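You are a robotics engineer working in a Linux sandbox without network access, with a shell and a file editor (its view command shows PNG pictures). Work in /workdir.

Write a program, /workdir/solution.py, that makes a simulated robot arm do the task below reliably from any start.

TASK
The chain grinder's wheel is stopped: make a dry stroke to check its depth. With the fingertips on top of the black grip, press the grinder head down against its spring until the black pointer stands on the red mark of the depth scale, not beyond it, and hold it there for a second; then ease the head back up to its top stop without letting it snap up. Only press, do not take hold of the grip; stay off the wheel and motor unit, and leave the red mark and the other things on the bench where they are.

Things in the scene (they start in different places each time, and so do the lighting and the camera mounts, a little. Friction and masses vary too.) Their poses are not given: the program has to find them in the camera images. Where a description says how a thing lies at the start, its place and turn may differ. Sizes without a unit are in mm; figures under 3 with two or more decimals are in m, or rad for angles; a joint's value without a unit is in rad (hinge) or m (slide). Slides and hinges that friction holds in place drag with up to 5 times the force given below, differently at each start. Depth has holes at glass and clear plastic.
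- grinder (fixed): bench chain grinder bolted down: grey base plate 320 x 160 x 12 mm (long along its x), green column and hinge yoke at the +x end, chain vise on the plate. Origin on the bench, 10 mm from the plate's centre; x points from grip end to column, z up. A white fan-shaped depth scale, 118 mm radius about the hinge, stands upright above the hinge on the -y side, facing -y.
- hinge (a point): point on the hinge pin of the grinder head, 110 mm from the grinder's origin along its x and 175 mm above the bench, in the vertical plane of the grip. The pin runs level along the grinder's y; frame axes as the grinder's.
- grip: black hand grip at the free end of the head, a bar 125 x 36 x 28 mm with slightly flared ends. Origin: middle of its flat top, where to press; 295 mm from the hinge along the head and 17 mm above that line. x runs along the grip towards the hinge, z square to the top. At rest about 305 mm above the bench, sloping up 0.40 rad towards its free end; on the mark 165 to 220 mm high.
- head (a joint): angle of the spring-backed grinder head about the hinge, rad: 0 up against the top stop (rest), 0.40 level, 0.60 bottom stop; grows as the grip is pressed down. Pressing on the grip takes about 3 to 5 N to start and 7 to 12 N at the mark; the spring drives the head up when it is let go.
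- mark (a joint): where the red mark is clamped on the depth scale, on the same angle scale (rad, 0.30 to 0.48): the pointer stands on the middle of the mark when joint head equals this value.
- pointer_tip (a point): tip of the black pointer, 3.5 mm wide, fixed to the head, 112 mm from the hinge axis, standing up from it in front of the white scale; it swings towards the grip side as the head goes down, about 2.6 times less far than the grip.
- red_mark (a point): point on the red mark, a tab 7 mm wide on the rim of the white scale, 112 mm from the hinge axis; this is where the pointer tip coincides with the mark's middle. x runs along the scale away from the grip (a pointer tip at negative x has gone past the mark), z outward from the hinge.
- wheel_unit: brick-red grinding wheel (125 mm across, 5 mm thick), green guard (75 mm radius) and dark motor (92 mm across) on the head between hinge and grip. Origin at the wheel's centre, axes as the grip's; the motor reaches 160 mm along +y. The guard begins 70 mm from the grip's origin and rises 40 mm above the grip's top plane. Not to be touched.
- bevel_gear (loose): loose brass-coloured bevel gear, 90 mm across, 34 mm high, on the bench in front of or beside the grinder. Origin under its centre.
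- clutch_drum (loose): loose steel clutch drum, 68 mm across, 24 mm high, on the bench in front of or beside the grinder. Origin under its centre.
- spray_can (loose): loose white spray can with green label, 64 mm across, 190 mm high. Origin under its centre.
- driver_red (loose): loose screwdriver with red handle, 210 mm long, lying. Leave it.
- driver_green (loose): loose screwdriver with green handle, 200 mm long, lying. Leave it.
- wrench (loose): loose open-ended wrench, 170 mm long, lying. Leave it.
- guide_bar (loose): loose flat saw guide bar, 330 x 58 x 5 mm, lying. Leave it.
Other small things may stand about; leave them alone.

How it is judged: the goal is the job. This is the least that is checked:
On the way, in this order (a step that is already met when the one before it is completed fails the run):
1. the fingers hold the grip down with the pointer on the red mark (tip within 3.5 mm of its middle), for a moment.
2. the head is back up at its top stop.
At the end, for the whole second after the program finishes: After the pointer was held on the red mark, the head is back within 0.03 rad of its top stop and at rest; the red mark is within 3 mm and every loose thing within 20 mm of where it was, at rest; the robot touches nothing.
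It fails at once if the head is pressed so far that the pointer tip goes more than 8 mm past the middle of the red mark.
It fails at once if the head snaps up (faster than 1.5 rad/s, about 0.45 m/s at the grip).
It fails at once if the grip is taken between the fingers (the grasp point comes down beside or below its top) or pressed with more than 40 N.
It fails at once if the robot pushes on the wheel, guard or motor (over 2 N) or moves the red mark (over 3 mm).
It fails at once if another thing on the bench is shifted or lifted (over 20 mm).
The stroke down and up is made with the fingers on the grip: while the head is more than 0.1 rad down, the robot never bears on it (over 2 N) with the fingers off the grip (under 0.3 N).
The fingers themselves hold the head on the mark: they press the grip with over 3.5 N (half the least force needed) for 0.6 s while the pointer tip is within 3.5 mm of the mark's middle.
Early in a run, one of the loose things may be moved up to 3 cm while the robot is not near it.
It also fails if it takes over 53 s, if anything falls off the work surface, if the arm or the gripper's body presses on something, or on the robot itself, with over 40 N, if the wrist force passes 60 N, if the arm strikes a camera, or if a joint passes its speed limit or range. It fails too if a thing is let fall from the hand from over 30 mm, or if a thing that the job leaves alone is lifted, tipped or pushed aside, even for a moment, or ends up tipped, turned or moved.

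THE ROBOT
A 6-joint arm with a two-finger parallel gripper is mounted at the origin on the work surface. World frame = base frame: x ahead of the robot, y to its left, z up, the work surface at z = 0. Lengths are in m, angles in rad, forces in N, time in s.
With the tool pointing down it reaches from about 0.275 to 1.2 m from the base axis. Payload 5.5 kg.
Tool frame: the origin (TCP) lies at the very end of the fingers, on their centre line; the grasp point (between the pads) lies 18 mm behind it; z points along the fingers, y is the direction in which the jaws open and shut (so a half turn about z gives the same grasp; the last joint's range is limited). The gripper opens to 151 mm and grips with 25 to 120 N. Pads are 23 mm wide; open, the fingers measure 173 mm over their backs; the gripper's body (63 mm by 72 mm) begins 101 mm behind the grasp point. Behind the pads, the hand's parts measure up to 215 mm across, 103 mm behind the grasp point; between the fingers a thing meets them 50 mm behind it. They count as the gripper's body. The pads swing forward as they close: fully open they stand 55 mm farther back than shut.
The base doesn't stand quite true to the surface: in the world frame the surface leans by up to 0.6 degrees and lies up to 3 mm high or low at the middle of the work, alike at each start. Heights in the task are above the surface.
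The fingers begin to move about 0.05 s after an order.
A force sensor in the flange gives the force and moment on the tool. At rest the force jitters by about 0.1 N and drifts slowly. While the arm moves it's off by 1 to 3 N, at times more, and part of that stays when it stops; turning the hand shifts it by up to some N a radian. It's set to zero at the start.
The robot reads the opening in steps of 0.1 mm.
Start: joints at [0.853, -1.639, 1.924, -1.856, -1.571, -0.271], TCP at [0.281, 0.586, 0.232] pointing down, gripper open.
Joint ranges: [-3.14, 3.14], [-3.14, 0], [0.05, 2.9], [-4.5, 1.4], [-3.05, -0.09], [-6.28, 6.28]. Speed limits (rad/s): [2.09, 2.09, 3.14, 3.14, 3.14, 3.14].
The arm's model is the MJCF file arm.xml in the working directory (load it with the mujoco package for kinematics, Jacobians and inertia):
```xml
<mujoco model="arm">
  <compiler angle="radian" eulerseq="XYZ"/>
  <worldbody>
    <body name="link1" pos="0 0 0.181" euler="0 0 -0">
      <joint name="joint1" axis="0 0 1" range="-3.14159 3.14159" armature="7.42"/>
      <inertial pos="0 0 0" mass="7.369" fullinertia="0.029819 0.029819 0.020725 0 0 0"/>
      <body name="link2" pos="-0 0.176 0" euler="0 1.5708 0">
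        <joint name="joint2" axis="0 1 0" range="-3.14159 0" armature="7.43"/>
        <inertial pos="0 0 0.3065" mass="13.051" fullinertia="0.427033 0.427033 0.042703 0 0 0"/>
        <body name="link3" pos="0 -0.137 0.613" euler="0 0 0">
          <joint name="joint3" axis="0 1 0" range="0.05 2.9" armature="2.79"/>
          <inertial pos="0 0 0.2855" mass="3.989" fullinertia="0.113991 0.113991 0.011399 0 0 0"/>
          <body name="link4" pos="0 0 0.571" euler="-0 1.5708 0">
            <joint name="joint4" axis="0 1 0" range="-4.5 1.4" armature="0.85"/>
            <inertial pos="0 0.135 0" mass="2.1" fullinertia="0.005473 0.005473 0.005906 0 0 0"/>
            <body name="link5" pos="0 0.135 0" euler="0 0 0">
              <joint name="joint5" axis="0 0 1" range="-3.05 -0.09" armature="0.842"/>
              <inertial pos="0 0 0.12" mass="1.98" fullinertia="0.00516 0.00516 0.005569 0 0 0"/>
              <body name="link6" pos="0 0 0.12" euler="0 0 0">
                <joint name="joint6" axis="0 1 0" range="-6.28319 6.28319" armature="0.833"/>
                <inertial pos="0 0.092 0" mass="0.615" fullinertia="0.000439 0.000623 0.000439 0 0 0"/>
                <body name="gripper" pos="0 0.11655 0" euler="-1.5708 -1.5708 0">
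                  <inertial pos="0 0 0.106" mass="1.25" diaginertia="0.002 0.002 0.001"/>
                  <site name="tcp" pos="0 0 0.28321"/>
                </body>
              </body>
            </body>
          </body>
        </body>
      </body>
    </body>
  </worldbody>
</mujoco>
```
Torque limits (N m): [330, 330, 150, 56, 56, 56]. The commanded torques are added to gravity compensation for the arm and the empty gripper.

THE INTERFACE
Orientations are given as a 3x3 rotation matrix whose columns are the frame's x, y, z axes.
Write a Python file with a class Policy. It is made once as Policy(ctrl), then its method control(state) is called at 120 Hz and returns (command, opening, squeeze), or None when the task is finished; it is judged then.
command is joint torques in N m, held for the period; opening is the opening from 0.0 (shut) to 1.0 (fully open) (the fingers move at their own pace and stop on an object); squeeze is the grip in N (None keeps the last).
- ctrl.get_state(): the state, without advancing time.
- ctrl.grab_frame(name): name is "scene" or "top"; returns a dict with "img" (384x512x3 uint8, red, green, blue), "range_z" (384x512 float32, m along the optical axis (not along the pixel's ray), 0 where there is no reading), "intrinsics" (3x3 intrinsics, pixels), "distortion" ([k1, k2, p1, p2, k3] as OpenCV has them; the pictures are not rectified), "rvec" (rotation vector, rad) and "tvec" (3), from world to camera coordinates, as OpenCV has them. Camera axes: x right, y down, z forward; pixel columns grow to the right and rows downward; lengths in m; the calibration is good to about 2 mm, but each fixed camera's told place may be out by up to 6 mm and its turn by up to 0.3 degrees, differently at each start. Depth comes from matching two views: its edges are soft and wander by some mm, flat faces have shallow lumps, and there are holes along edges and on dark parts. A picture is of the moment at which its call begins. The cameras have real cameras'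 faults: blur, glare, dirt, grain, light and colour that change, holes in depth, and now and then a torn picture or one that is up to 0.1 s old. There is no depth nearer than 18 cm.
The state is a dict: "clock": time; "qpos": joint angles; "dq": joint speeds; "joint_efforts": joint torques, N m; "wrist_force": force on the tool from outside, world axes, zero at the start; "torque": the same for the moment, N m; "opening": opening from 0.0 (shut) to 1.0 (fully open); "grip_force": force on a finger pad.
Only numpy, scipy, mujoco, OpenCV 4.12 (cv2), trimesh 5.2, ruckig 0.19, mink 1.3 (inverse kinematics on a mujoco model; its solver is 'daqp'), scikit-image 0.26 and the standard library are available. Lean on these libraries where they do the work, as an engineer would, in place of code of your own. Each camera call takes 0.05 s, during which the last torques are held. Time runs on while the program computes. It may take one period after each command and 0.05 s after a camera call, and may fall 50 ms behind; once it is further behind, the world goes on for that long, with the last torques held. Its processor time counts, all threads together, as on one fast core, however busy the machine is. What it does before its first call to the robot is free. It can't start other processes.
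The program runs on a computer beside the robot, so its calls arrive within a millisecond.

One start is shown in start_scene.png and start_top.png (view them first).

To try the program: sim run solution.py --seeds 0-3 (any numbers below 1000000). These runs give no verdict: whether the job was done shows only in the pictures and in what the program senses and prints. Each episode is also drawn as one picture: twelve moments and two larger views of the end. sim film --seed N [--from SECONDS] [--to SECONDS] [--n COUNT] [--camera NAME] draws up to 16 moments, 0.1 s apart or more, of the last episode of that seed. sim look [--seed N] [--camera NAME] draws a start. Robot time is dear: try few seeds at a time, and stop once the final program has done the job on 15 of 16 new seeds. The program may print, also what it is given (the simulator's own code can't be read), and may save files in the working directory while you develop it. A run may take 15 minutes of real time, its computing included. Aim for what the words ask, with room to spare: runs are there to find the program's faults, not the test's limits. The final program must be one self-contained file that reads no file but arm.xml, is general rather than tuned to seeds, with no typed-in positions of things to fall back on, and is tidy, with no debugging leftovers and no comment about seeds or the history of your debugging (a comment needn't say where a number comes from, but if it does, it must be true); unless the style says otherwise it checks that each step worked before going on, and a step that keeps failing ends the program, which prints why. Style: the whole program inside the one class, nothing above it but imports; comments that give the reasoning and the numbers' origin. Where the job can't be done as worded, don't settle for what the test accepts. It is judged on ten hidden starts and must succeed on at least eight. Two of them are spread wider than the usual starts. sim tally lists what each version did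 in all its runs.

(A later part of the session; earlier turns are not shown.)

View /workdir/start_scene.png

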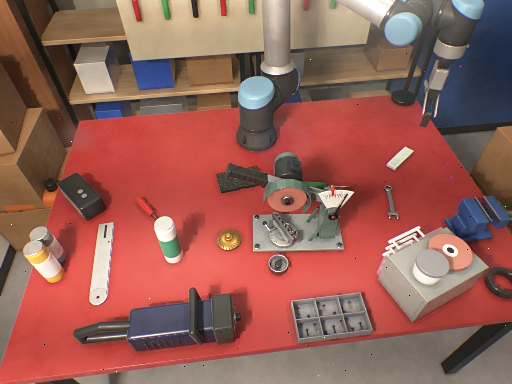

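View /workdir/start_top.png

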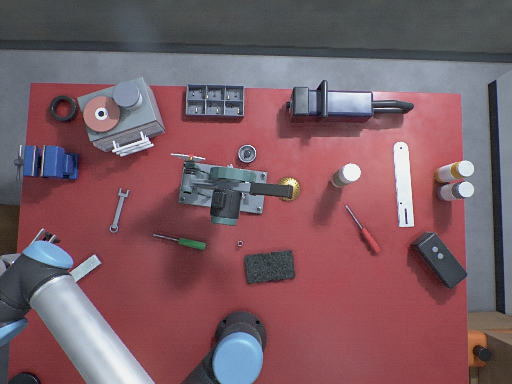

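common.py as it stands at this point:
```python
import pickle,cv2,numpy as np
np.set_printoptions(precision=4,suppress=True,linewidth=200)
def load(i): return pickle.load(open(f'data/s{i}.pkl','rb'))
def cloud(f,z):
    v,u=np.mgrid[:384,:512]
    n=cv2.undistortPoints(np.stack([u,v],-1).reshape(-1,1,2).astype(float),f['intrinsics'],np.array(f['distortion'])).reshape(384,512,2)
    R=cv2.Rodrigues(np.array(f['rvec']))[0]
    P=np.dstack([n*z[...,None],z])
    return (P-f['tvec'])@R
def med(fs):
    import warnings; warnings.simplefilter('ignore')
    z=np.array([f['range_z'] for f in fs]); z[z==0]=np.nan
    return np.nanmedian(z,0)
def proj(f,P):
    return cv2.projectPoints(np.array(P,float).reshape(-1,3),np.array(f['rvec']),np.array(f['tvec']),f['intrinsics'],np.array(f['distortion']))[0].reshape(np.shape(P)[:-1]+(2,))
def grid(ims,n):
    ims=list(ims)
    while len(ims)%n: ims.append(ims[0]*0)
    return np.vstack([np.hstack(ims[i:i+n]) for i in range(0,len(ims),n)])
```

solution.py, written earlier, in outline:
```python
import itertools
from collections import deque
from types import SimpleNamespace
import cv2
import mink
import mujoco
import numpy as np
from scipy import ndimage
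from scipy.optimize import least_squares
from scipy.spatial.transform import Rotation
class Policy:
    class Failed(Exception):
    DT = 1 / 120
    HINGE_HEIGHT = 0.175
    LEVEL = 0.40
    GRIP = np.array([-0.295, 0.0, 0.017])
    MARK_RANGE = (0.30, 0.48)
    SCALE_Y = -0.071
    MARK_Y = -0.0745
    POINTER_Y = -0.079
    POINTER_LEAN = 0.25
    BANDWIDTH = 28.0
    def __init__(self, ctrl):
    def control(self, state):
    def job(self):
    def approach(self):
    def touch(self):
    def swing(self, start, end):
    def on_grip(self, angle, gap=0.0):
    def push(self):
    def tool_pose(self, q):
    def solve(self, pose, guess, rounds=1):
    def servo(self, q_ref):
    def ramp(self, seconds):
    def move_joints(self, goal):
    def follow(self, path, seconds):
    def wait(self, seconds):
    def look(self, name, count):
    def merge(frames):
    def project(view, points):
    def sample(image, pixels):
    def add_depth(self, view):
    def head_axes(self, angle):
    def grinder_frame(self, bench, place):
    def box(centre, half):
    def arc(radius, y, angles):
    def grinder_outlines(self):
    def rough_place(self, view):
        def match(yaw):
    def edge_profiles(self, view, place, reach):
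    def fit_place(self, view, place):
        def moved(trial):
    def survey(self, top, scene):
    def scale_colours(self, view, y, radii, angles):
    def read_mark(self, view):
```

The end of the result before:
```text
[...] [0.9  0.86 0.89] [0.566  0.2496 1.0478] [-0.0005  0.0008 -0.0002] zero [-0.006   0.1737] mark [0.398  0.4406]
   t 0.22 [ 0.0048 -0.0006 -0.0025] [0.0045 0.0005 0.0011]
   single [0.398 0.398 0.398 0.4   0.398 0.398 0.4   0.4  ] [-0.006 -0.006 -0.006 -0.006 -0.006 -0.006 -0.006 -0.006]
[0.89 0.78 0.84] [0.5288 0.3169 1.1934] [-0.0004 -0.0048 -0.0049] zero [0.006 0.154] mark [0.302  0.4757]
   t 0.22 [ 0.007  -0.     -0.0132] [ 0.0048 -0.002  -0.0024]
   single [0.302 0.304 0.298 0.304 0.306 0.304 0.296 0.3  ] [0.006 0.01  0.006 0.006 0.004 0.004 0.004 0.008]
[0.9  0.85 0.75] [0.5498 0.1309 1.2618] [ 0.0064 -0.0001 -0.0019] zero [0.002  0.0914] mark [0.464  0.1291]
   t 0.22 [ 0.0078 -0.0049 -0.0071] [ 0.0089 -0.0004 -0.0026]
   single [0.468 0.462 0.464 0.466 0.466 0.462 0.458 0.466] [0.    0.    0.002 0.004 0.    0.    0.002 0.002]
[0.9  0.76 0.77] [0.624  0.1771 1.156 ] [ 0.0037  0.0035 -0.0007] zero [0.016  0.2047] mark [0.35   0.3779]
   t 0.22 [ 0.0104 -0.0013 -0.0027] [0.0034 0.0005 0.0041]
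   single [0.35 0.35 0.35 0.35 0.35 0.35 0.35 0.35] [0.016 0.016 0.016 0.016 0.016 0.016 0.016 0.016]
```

```bash
cd /workdir; cat > wrap.txt <<'E'

import pickle
_P = Policy
class Policy(_P):
    def control(self, state):
        if not hasattr(self, 'log'): self.log = []; self.seen = []
        out = _P.control(self, state)
        self.log.append(np.r_[state['clock'], state['qpos'], self.q_ref, state['wrist_force'], state['torque'], state['opening']])
        if out is None:
            k = '%06d' % int(abs(self.seen[0][2]['tvec'][0]) * 1e7 % 1e6)
            pickle.dump(dict(log=np.array(self.log), seen=self.seen, **{n: getattr(self, n, None) for n in ('hinge', 'axes', 'scale_frame', 'mark')}), open(f'data/r{k}.pkl', 'wb'))
            print('log', k)
        return out
    def merge(self, frames):
        v = _P.merge(frames)
        self.seen.append((self.state['clock'], self.state['qpos'], dict(vars(v), depths=v.depths if len(self.seen) < 2 else None)))
        return v
E
cat solution.py wrap.txt > dbg.py; sim run dbg.py --seeds 1-3
```

```text
seed 1: ran (24.36 s, 0.25 s of it while the program computed)
  peaks (forces smoothed over 0.04 s; joint_speed as a share of its limit): {'wrist_N': 56.23, 'joint_speed': 1.07}
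  printed:
    [0.89999998 0.87       0.76      ] [0.5275 0.2529 1.6619] [ 0.0071 -0.0088  0.0014] zero [-0.052   0.0828] mark [0.364  0.1539]
    gap -0.001499999999999903
    0.1 (np.float64(0.12000000000000016), np.float32(0.04737492)) 4.92866863097296
    0.17 (np.float64(0.19000000000000017), np.float32(0.1025252)) 5.393601312223688
    0.274 (np.float64(0.28800000000000026), np.float32(0.05825976)) 6.737255823434355
    0.304 (np.float64(0.3240000000000003), np.float32(0.0737585)) 7.104811184398573
    0.334 (np.float64(0.3520000000000003), np.float32(0.1266074)) 7.22929382711721
    0.364 (np.float64(0.38000000000000034), np.float32(0.13933253)) 7.9197602374134055
    log 346459
seed 2: ran (25.45 s, 0.26 s of it while the program computed)
  peaks (forces smoothed over 0.04 s; joint_speed as a share of its limit): {'wrist_N': 59.6, 'joint_speed': 1.06}
  printed:
    [0.89999998 0.81       0.8       ] [0.5239 0.0675 1.0675] [-0.0054  0.0049 -0.0109] zero [0.008  0.2169] mark [0.4    0.4961]
    gap -0.0025999999999999023
    0.1 (np.float64(0.10400000000000015), np.float32(0.19125386)) 5.386360917012461
    0.17 (np.float64(0.17200000000000015), np.float32(0.21549003)) 6.344514248356155
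    0.31 (np.float64(0.30600000000000027), np.float32(0.26179644)) 7.751068139886303
    0.34 (np.float64(0.3400000000000003), np.float32(0.1780487)) 8.71176813535929
    0.37 (np.float64(0.3680000000000003), np.float32(0.18546128)) 8.506247087377824
    0.4 (np.float64(0.39400000000000035), np.float32(0.14735793)) 9.329996380884499
    log 706168
seed 3: stopped at 2.03 s: the force at the wrist passed 60 N (2.03 s, 0.16 s of it while the program computed)
  peaks (forces smoothed over 0.04 s; joint_speed as a share of its limit): {'wrist_N': 61.38, 'joint_speed': 1.04}
  printed:
    [0.88 0.73 0.89] [0.5853 0.2634 1.1547] [ 0.0031  0.0015 -0.0001] zero [0.018  0.2182] mark [0.448  0.4879]
seed 1 drawn, picture: /workdir/pics/film_11_1.png
seed 2 drawn, picture: /workdir/pics/film_11_2.png
seed 3 drawn, picture: /workdir/pics/film_11_3.png
3 run
```

```bash
cd /workdir; python3 - <<'E'
from common import *
r=pickle.load(open('data/r706168.pkl','rb'));L=r['log']
for l in L[:200:3]: print(round(l[0],3),(l[1:7]-l[7:13])*1e3,l[13:16].round(1),l[19].round(2))
E
```

View /workdir/pics/film_11_2.png

```text
0.0 [0. 0. 0. 0. 0. 0.] [0. 0. 0.] 1.0
0.025 [-0.0134 -0.0036 -0.0187 -0.0044  0.0432 -0.0234] [-0.   0.1 -0.1] 1.0
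0.05 [ 0.0302  0.0187 -0.0659 -0.0384  0.0297 -0.0115] [-0.1  0.1 -0.2] 1.0
0.075 [ 0.0097 -0.0255  0.0044 -0.0342  0.0059 -0.0037] [-0.2 -0.3 -0. ] 0.99
0.15 [ 0.0838 -0.0951  0.0959 -0.019  -0.031   0.0115] [-0.3 -0.1 -0.1] 0.93
0.175 [ 0.0387 -0.0529  0.002  -0.0321 -0.0167  0.0557] [-0.1 -0.4  0. ] 0.91
0.2 [-0.032  -0.0216  0.0002 -0.0258  0.0003  0.0518] [-0.2 -0.4 -0.5] 0.89
0.275 [-0.0993  0.1264 -0.1749 -0.1214  0.0578 -0.0445] [-0.1 -0.1  0.3] 0.82
0.3 [-0.0852  0.1111 -0.1284 -0.0786  0.0692 -0.0462] [ 0.3 -0.3  0. ] 0.79
0.325 [-0.0444  0.0129 -0.0079 -0.0553 -0.0028 -0.082 ] [ 0.3  0.2 -0. ] 0.76
0.4 [ 0.2015 -0.1824  0.4072  0.2292 -0.0653  0.0241] [ 0.2 -0.1 -0.1] 0.66
0.425 [ 0.131  -0.1153  0.2668  0.1833 -0.0824  0.0147] [-0.2 -0.2 -0. ] 0.63
0.45 [ 0.0471 -0.0944  0.1458  0.098  -0.0466  0.0241] [ 0.   0.  -0.4] 0.59
0.525 [-0.4196  0.2721 -0.5647 -0.2294  0.1741 -0.1273] [ 0.5 -0.6  0.3] 0.51
0.55 [-0.3207  0.1481 -0.3724 -0.182   0.1155 -0.0862] [ 0.2 -0.3  0.2] 0.48
0.575 [-0.1256  0.1164 -0.2263 -0.0755  0.1053 -0.0311] [0.2 0.3 0.5] 0.45
0.65 [ 0.6391 -0.2714  0.902   0.5015 -0.2254  0.184 ] [-0.8  0.2 -0.9] 0.37
0.675 [ 0.4955 -0.2043  0.5872  0.3318 -0.1576  0.1443] [ 0.   0.4 -0.6] 0.35
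0.7 [ 0.2542 -0.0748  0.2427  0.1502 -0.0852  0.056 ] [ 0.2  0.1 -0.7] 0.32
0.775 [-1.0377  0.4596 -1.7986 -0.873   0.3635 -0.2514] [ 2.  -0.8  1.8] 0.24
0.8 [-0.6759  0.3632 -1.1779 -0.5449  0.2608 -0.1806] [ 0.1 -0.4  0.1] 0.22
0.825 [-0.361   0.1798 -0.6455 -0.3154  0.1647 -0.1027] [1.3 0.5 0.6] 0.19
0.9 [ 1.701  -0.7463  2.8107  1.3949 -0.5279  0.4717] [-3.2  0.8 -2.5] 0.11
0.925 [ 1.2012 -0.5579  1.8946  0.9304 -0.3834  0.3144] [-0.7  0.1  0.4] 0.08
0.95 [ 0.6776 -0.3096  1.0424  0.5097 -0.2027  0.1783] [-1.1 -0.6 -1. ] 0.06
1.025 [-2.6238  1.189  -4.5674 -2.0947  0.7857 -0.6542] [ 5.2 -1.3  5. ] 0.0
1.05 [-1.8777  0.8684 -3.0667 -1.3922  0.6121 -0.4771] [ 1.4 -0.8 -0.4] 0.0
1.075 [-0.9691  0.5423 -1.6375 -0.7399  0.3114 -0.2874] [2.  0.5 2.1] 0.0
1.15 [ 4.2903 -1.8243  7.4202  3.4078 -1.1598  0.9358] [-8.7  0.8 -6.9] -0.0
1.175 [ 2.9468 -1.31    5.0076  2.2549 -0.9137  0.7231] [-2.3  0.   0.4] -0.0
1.2 [ 1.628  -0.7434  2.6586  1.1904 -0.5259  0.3374] [-4.2 -2.  -3.2] -0.0
1.275 [ -6.8865   2.7946 -12.1298  -5.7624   1.8343  -1.6107] [13.2 -3.9 13.3] 0.0
1.3 [-4.8323  2.1289 -8.1635 -3.8256  1.4207 -1.1976] [ 2.9 -1.8 -1.4] 0.0
1.325 [-2.5861  1.1945 -4.3286 -2.0293  0.8213 -0.637 ] [5.3 2.5 4.6] 0.0
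1.4 [10.9948 -4.9535 23.0959  7.9593 -2.5201  2.5462] [-24.3  -4.2 -22.5] -0.0
1.425 [ 7.5665 -3.877  19.3847  4.2619 -1.9626  1.8253] [ -9.5  -5.5 -12.6] -0.0
1.45 [ 4.0592 -2.3495 11.0607  1.8846 -1.134   0.9501] [-10.5  -7.5 -12.5] -0.0
1.525 [-18.1733  11.4166 -64.9788  -3.8835   3.7397  -3.8972] [54.6 -1.2 40.8] 0.0
1.55 [-11.9097  12.3868 -76.3891   9.182    2.7874  -2.8446] [20.3 20.9 39.1] 0.0
1.575 [ -5.3975  10.8723 -70.1063  16.8288   1.3383  -1.5117] [18.8 17.4 28.4] 0.0
1.65 [42.7468 -6.5343 32.5461 46.4594 -8.5272  6.1445] [-62.4   5.8 -25.7] -0.0
1.675 [38.4542 -9.2682 63.1108 23.4963 -8.0221  4.4863] [-57.1  -7.8 -37.4] -0.0
1.7 [ 21.946  -10.9171  81.0975  -5.3254  -4.9717   2.451 ] [-42.1 -24.4 -32.8] -0.0
1.775 [-104.898    -5.7602   68.7166 -186.9706   20.0447   -9.7691] [50.9 -4.9 -3.1] 0.0
1.8 [-128.6365   -8.4685   51.5123 -208.4121   26.6697   -7.2291] [ 53.1 -11.2  23.3] 0.0
1.825 [-132.0054   -9.8304   36.0861 -195.385    29.151    -4.0118] [43.4 -6.6 12.5] 0.0
2.158 [ 505.9566 -284.2807  -55.7307  800.0494   46.2771  350.8469] [-70.7 -39.3  60.2] -0.0
2.183 [ 532.4714 -305.29    -30.512   820.0693   17.1105  339.9616] [-34.  -33.3  24.5] -0.0
2.208 [ 538.9038 -312.7625   -0.8756  805.5617  -21.5484  287.3602] [-21.5 -34.   -7.4] -0.0
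2.233 [ 525.7118 -305.8036   19.9612  760.4752  -51.3224  209.1425] [-29.4 -43.2  -4.5] -0.0
2.258 [ 492.888  -283.331    30.3403  686.5952  -70.3029  130.6286] [-31.6 -22.7  -4. ] -0.0
2.283 [ 442.4858 -245.1823   31.2041  604.6855  -80.8926   52.0682] [ -3.9 -18.3   7. ] -0.0
2.308 [ 390.0726 -192.2669   25.2319  521.6321  -86.4404  -25.8306] [-14.1  15.8  -1. ] -0.0
2.333 [ 337.8247 -139.8118   17.9038  438.216   -89.1072  -90.1259] [-9.9  4.  -5.8] -0.0
2.358 [ 285.3334  -86.4434    7.7286  353.2024  -89.2307 -130.9665] [-6.1 15.5  3. ] -0.0
2.383 [ 233.1084  -33.5149   -2.1805  267.6101  -87.4831 -151.1481] [-13.3   7.4  -0.8] -0.0
2.408 [ 180.6839   19.9047  -13.075   180.6742  -83.8982 -156.0707] [-7.5 15.6  2.1] -0.0
2.433 [ 128.4099   73.1824  -23.8446   92.9856  -78.7546 -150.6959] [-9.3 11.1  1. ] -0.0
2.458 [  76.0135  126.7603  -35.463     4.1783  -71.9719 -138.9739] [-6.7 11.2 -0. ] -0.0
2.483 [  23.7025  180.2716  -47.5974  -85.4285  -63.6522 -123.7404] [-6.2 11.6  0.6] -0.0
2.508 [ -29.1686  229.5578  -58.2934 -175.6193  -53.5366 -107.0782] [ 16.4  27.8 -30.7] -0.0
2.533 [ -81.072   264.1571  -64.7064 -266.9142  -41.613   -90.5051] [  5.2  31.1 -21.4] -0.0
2.558 [-133.8317  284.8415  -66.5246 -358.6772  -27.3517  -74.8363] [ 15.9  15.4 -23.6] -0.0
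2.583 [-186.0868  291.8434  -63.1435 -450.9899  -10.7924  -60.692 ] [ 12.2  20.1 -24.8] -0.0
2.608 [-238.6142  285.3611  -54.5103 -540.0311    8.0315  -48.2511] [ 30.2  24.  -12.7] 0.0
2.633 [-291.0032  264.9758  -42.2382 -596.7169   28.7634  -37.6447] [30.8 18.6 -5.6] 0.0
2.658 [-343.4618  230.4451  -26.1583 -613.0815   51.0174  -28.7848] [32.7 14.5 -5.5] 0.0
```

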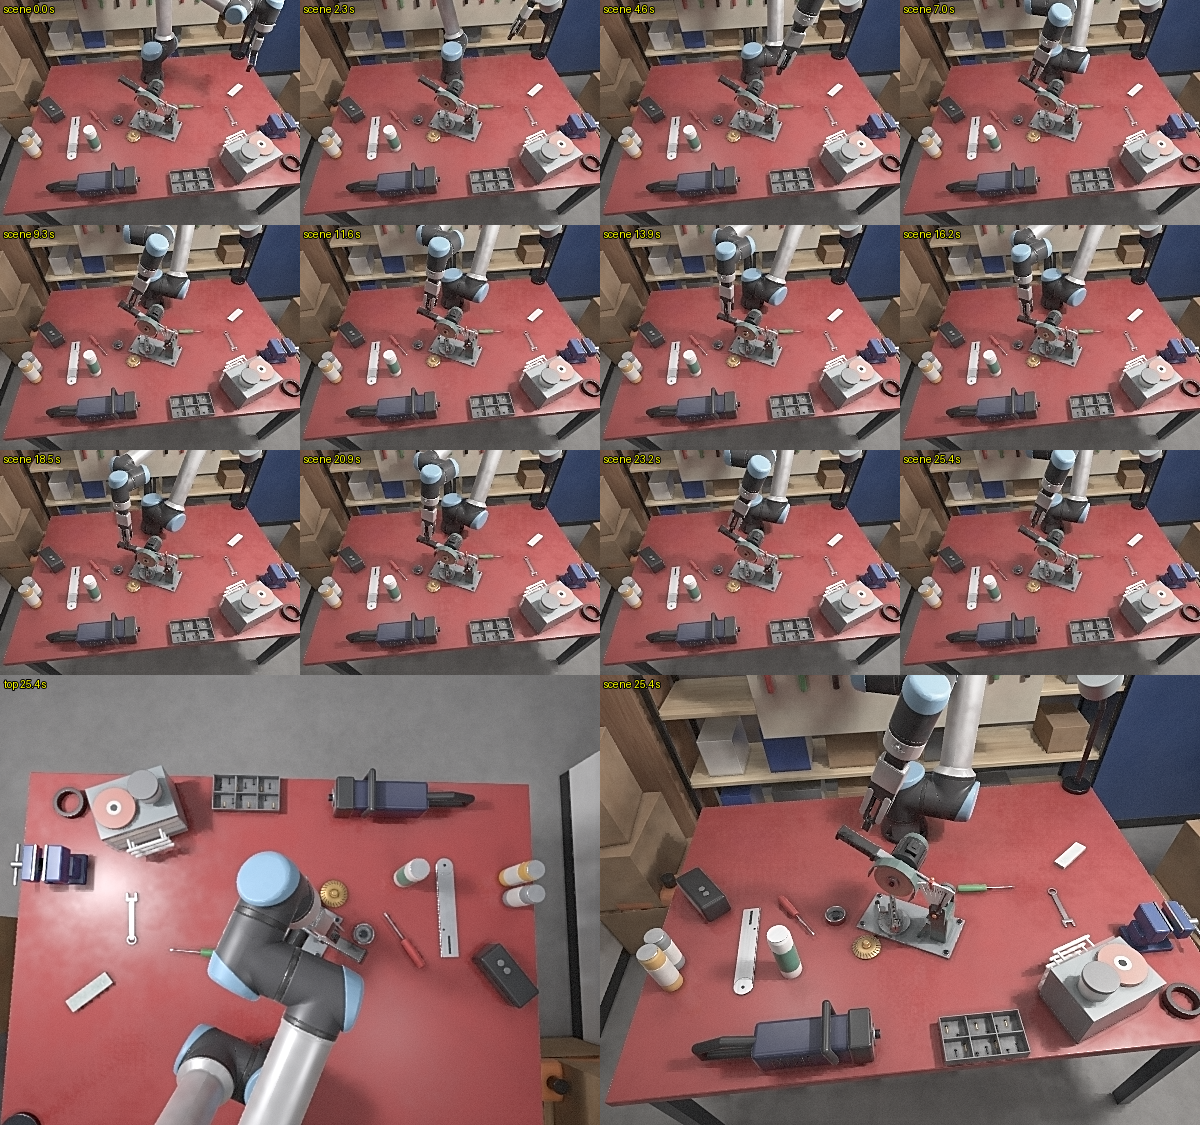

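```bash
cd /workdir; cat > an.py <<'E'
from common import *
from solution import Policy
from types import SimpleNamespace as NS
import sys
o=[]
for k in sys.argv[1:]:
    r=pickle.load(open(f'data/r{k}.pkl','rb'));L=r['log'];p=Policy(None);p.scale_frame=r['scale_frame']
    last=-1
    for l in L:
        x,R=p.tool_pose(l[1:7]);xr,_=p.tool_pose(l[7:13]);g=(x-r['hinge'])@r['axes'];a=.4+np.arctan2(.017,.295)-np.arctan2(g[2],-g[0])
        if l[0]>6 and l[0]-last>(.04 if abs(a)<.012 and l[0]<12 and np.linalg.norm(l[13:16])<4.5 else .5):
            last=l[0];print(round(l[0],2),'a mm',round(a*295,2),'err',((x-xr)@R*1e3).round(2),'F',(l[13:16]@R).round(1),'M',(l[16:19]@R).round(2))
    for t,q,v in r['seen'][1:]:
        v=NS(**v);Z,X=np.mgrid[.16:-.02:360j,-.055:.055:220j];O,R=p.scale_frame
        o.append(p.sample(v.image,p.project(v,np.dstack([X,X*0-.077,Z])@R.T+O)).clip(0,255))
cv2.imwrite('pics/a.png',grid(o,7)[...,::-1].astype(np.uint8))
E
python3 an.py 346459 706168
```

View /workdir/pics/a.png

```text
6.01 a mm -26.31 err [ 0.05  0.01 -0.1 ] F [-7.6 -1.9 -3.4] M [ 1.22 -0.03 -0.  ]
6.52 a mm -23.66 err [-0.01 -0.   -0.1 ] F [-7.5 -1.2 -3.4] M [ 1.2  -0.03  0.  ]
7.02 a mm -17.63 err [-0.01 -0.01 -0.07] F [-7.2 -1.5 -3.6] M [ 1.21 -0.01 -0.  ]
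7.53 a mm -11.63 err [-0.01 -0.02 -0.1 ] F [-7.5 -1.8 -3. ] M [ 1.24 -0.   -0.01]
8.03 a mm -5.65 err [-0.01 -0.02 -0.08] F [-7.1 -1.2 -3.2] M [ 1.22 -0.01  0.01]
8.54 a mm -0.13 err [ 0.02  0.06 -0.15] F [-10.4  -1.9  -8.4] M [ 1.4  -1.14  0.01]
9.05 a mm 15.18 err [ 0.02  0.06 -0.44] F [-8.3 -1.  -7.9] M [ 0.88 -0.65  0.02]
9.56 a mm 29.48 err [ 0.02  0.12 -0.03] F [-8.4  0.3 -8.4] M [ 0.4  -0.65  0.  ]
10.07 a mm 29.42 err [ 0.03  0.07 -0.08] F [-8.7  0.4 -8.1] M [ 0.13 -0.61  0.01]
10.58 a mm 34.2 err [ 0.03  0.06 -0.35] F [-8.9  0.8 -8.5] M [-0.04 -0.68  0.01]
11.08 a mm 50.09 err [ 0.01  0.08 -0.03] F [-8.9  1.8 -8.8] M [-0.52 -0.69  0.01]
11.6 a mm 50.13 err [ 0.01  0.07 -0.02] F [-8.4  1.9 -8.4] M [-0.57 -0.64  0.01]
12.11 a mm 53.09 err [ 0.02  0.04 -0.3 ] F [-9.   2.2 -8.9] M [-0.58 -0.76  0.02]
12.62 a mm 76.26 err [ 0.01  0.01 -0.25] F [-8.8  3.1 -9.4] M [-1.06 -0.82  0.02]
13.12 a mm 80.83 err [-0.01  0.04 -0.  ] F [-9.   3.  -9.6] M [-1.13 -0.91  0.03]
13.64 a mm 80.84 err [-0.01  0.03  0.01] F [-9.3  3.4 -9.3] M [-1.25 -0.88  0.03]
14.15 a mm 89.49 err [-0.01  0.04 -0.05] F [-9.   4.  -9.2] M [-1.47 -0.89  0.02]
14.69 a mm 89.71 err [-0.04 -0.03  0.03] F [-9.1  4.  -9. ] M [-1.5  -0.84  0.03]
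15.2 a mm 93.16 err [-0.    0.03 -0.26] F [-9.2  4.1 -9.2] M [-1.45 -0.92  0.03]
15.71 a mm 98.49 err [-0.01 -0.   -0.04] F [-9.8  4.3 -9.9] M [-1.7  -1.02  0.05]
16.24 a mm 98.78 err [0.   0.02 0.25] F [-9.9  4.6 -9.6] M [-1.7  -1.03  0.03]
16.75 a mm 107.22 err [ 0.    0.   -0.01] F [-10.1   4.6 -10.1] M [-1.83 -1.    0.04]
17.29 a mm 107.44 err [-0.03  0.    0.06] F [-10.3   4.7 -10. ] M [-1.73 -1.25  0.04]
17.8 a mm 107.39 err [-0.03  0.02  0.01] F [-10.7   4.2  -9.7] M [-1.69 -1.24  0.04]
18.31 a mm 107.4 err [-0.02 -0.01  0.02] F [-10.4   4.9 -10. ] M [-1.82 -1.3   0.04]
18.82 a mm 107.37 err [ 0.   -0.01  0.03] F [-10.4   4.7 -10. ] M [-1.77 -1.24  0.03]
19.32 a mm 100.37 err [0.   0.04 0.27] F [-9.9  5.2 -8.9] M [-1.77 -1.22  0.04]
19.83 a mm 75.26 err [0.04 0.04 0.55] F [-9.1  5.1 -8. ] M [-1.72 -0.99  0.03]
20.34 a mm 39.94 err [ 0.01 -0.03  0.6 ] F [-7.9  3.8 -7.6] M [-1.25 -0.37 -0.  ]
20.85 a mm 11.2 err [ 0.01 -0.11  0.34] F [-7.5  3.2 -6.8] M [-0.71 -0.04 -0.  ]
21.36 a mm 0.35 err [-0.01 -0.12  0.06] F [-6.5  1.3 -6.7] M [-0.07  0.23 -0.01]
21.87 a mm -3.36 err [-0.36 -0.62  0.68] F [-7.6 -0.9 -2.6] M [ 1.22 -0.03 -0.  ]
22.38 a mm -34.53 err [-0.01  0.01  0.55] F [-7.4 -0.8 -2.8] M [ 1.2  -0.02  0.01]
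22.88 a mm -57.59 err [-0.    0.01  0.1 ] F [-7.  -1.8 -3. ] M [ 1.22 -0.03 -0.  ]
6.01 a mm -78.21 err [-0.04  0.02 -1.55] F [-2.8  2.5 -0.1] M [1.24 0.01 0.03]
6.52 a mm -27.36 err [ 0.07 -0.   -0.08] F [-3.1  2.8 -0.1] M [1.23 0.02 0.04]
7.02 a mm -24.82 err [-0.02  0.   -0.08] F [-2.9  2.2 -0.5] M [ 1.22 -0.01  0.03]
7.53 a mm -18.83 err [-0.03 -0.03 -0.08] F [-2.4  2.6 -0.5] M [1.24 0.   0.04]
8.03 a mm -12.9 err [-0.   -0.01 -0.09] F [-2.6  2.6 -0.8] M [ 1.23 -0.    0.02]
8.54 a mm -6.87 err [-0.01 -0.   -0.1 ] F [-2.6  2.2 -0.2] M [ 1.25 -0.03  0.02]
8.82 a mm -3.49 err [-0.   -0.01 -0.1 ] F [-1.9  2.6 -0.2] M [1.23 0.01 0.03]
8.87 a mm -2.98 err [-0.01 -0.01 -0.09] F [-2.4  2.5 -0.8] M [1.24 0.   0.03]
8.91 a mm -2.54 err [ 0.01  0.01 -0.15] F [-2.4  2.4 -0.5] M [ 1.23 -0.    0.02]
8.95 a mm -2.0 err [-0.01  0.   -0.11] F [-2.4  2.3  0.1] M [1.22 0.   0.02]
8.99 a mm -1.47 err [-0.04 -0.   -0.08] F [-2.8  2.8 -0.4] M [1.19 0.01 0.02]
9.03 a mm -0.97 err [-0.02 -0.03 -0.08] F [-3.   2.4 -0. ] M [ 1.23 -0.01  0.03]
9.07 a mm -0.48 err [-0.02 -0.02 -0.08] F [-3.   2.6 -0.5] M [ 1.23 -0.01  0.02]
9.12 a mm -0.04 err [ 0.01  0.03 -0.04] F [-3.   2.6 -2.1] M [ 1.22 -0.29  0.03]
9.63 a mm 13.87 err [ 0.04  0.06 -0.45] F [-4.   3.  -5.4] M [ 0.95 -0.6   0.03]
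10.14 a mm 29.42 err [ 0.04  0.1  -0.07] F [-4.2  3.5 -5.7] M [ 0.46 -0.66  0.02]
10.65 a mm 29.48 err [ 0.04  0.07 -0.02] F [-3.6  4.  -5.6] M [ 0.33 -0.45  0.03]
11.16 a mm 33.26 err [ 0.05  0.09 -0.39] F [-3.7  4.  -6.8] M [ 0.13 -0.39  0.03]
11.67 a mm 49.98 err [ 0.05  0.03 -0.05] F [-3.6  5.4 -6.5] M [-0.38 -0.44  0.02]
12.21 a mm 50.1 err [ 0.05  0.03 -0.05] F [-2.9  5.2 -6.5] M [-0.39 -0.23  0.03]
12.72 a mm 52.46 err [ 0.04  0.01 -0.28] F [-3.1  5.7 -8. ] M [-0.52 -0.35  0.03]
13.22 a mm 76.98 err [ 0.03  0.   -0.46] F [-3.5  5.9 -8.1] M [-0.83 -0.31  0.04]
13.73 a mm 91.41 err [ 0.03  0.02 -0.03] F [-3.3  5.6 -9.1] M [-1.   -0.33  0.03]
14.24 a mm 91.45 err [ 0.03  0.02 -0.01] F [-2.5  5.6 -8.5] M [-1.06 -0.03  0.03]
14.75 a mm 94.89 err [ 0.04 -0.   -0.29] F [-2.3  5.8 -9.6] M [-1.01 -0.07  0.04]
15.26 a mm 100.28 err [ 0.02 -0.03 -0.02] F [-3.1  5.9 -9.3] M [-1.13  0.    0.04]
15.79 a mm 100.36 err [0.03 0.   0.06] F [-2.8  6.1 -9.7] M [-1.14  0.03  0.04]
16.3 a mm 108.98 err [ 0.03 -0.05 -0.03] F [-1.9  6.  -9.7] M [-1.16  0.12  0.02]
16.84 a mm 109.15 err [ 0.02 -0.01 -0.  ] F [-1.9  6.  -9.4] M [-1.1   0.24  0.03]
17.35 a mm 112.63 err [ 0.02 -0.03 -0.25] F [ -2.5   5.1 -10.3] M [-1.11  0.16  0.04]
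17.86 a mm 117.97 err [ 0.02 -0.01 -0.03] F [ -2.    5.6 -10.3] M [-1.05  0.22  0.04]
18.39 a mm 117.99 err [ 0.01 -0.01 -0.01] F [ -2.1   4.8 -10.2] M [-0.97  0.2   0.05]
18.9 a mm 117.99 err [ 0.01 -0.02 -0.01] F [ -1.4   5.2 -10.1] M [-0.96  0.51  0.04]
19.41 a mm 117.98 err [ 0.01 -0.01 -0.02] F [ -1.7   4.8 -10.3] M [-0.83  0.4   0.03]
19.92 a mm 116.73 err [0.01 0.01 0.1 ] F [-1.6  5.  -9.5] M [-0.86  0.51  0.04]
20.42 a mm 102.54 err [0.01 0.03 0.38] F [-0.9  5.7 -8.6] M [-0.86  0.74  0.03]
20.93 a mm 72.12 err [0.   0.06 0.6 ] F [ 0.2  5.3 -7.1] M [-0.65  1.05  0.04]
21.44 a mm 36.3 err [-0.01  0.02  0.6 ] F [ 0.8  5.7 -5.2] M [-0.25  1.37  0.01]
21.95 a mm 9.69 err [-0.03 -0.02  0.32] F [ 1.6  4.7 -4.4] M [0.32 1.5  0.01]
22.46 a mm 0.27 err [-0.05 -0.04  0.04] F [ 1.1  4.5 -4. ] M [0.66 1.47 0.  ]
22.97 a mm -3.5 err [-0.7  -0.35  0.8 ] F [-2.8  2.8  0.9] M [1.23 0.01 0.03]
23.48 a mm -35.11 err [-0.01 -0.    0.56] F [-2.8  2.8  0.1] M [ 1.22 -0.02  0.02]
23.98 a mm -57.72 err [ 0.   -0.02  0.07] F [-2.8  2.7  0.2] M [1.24 0.02 0.02]
```

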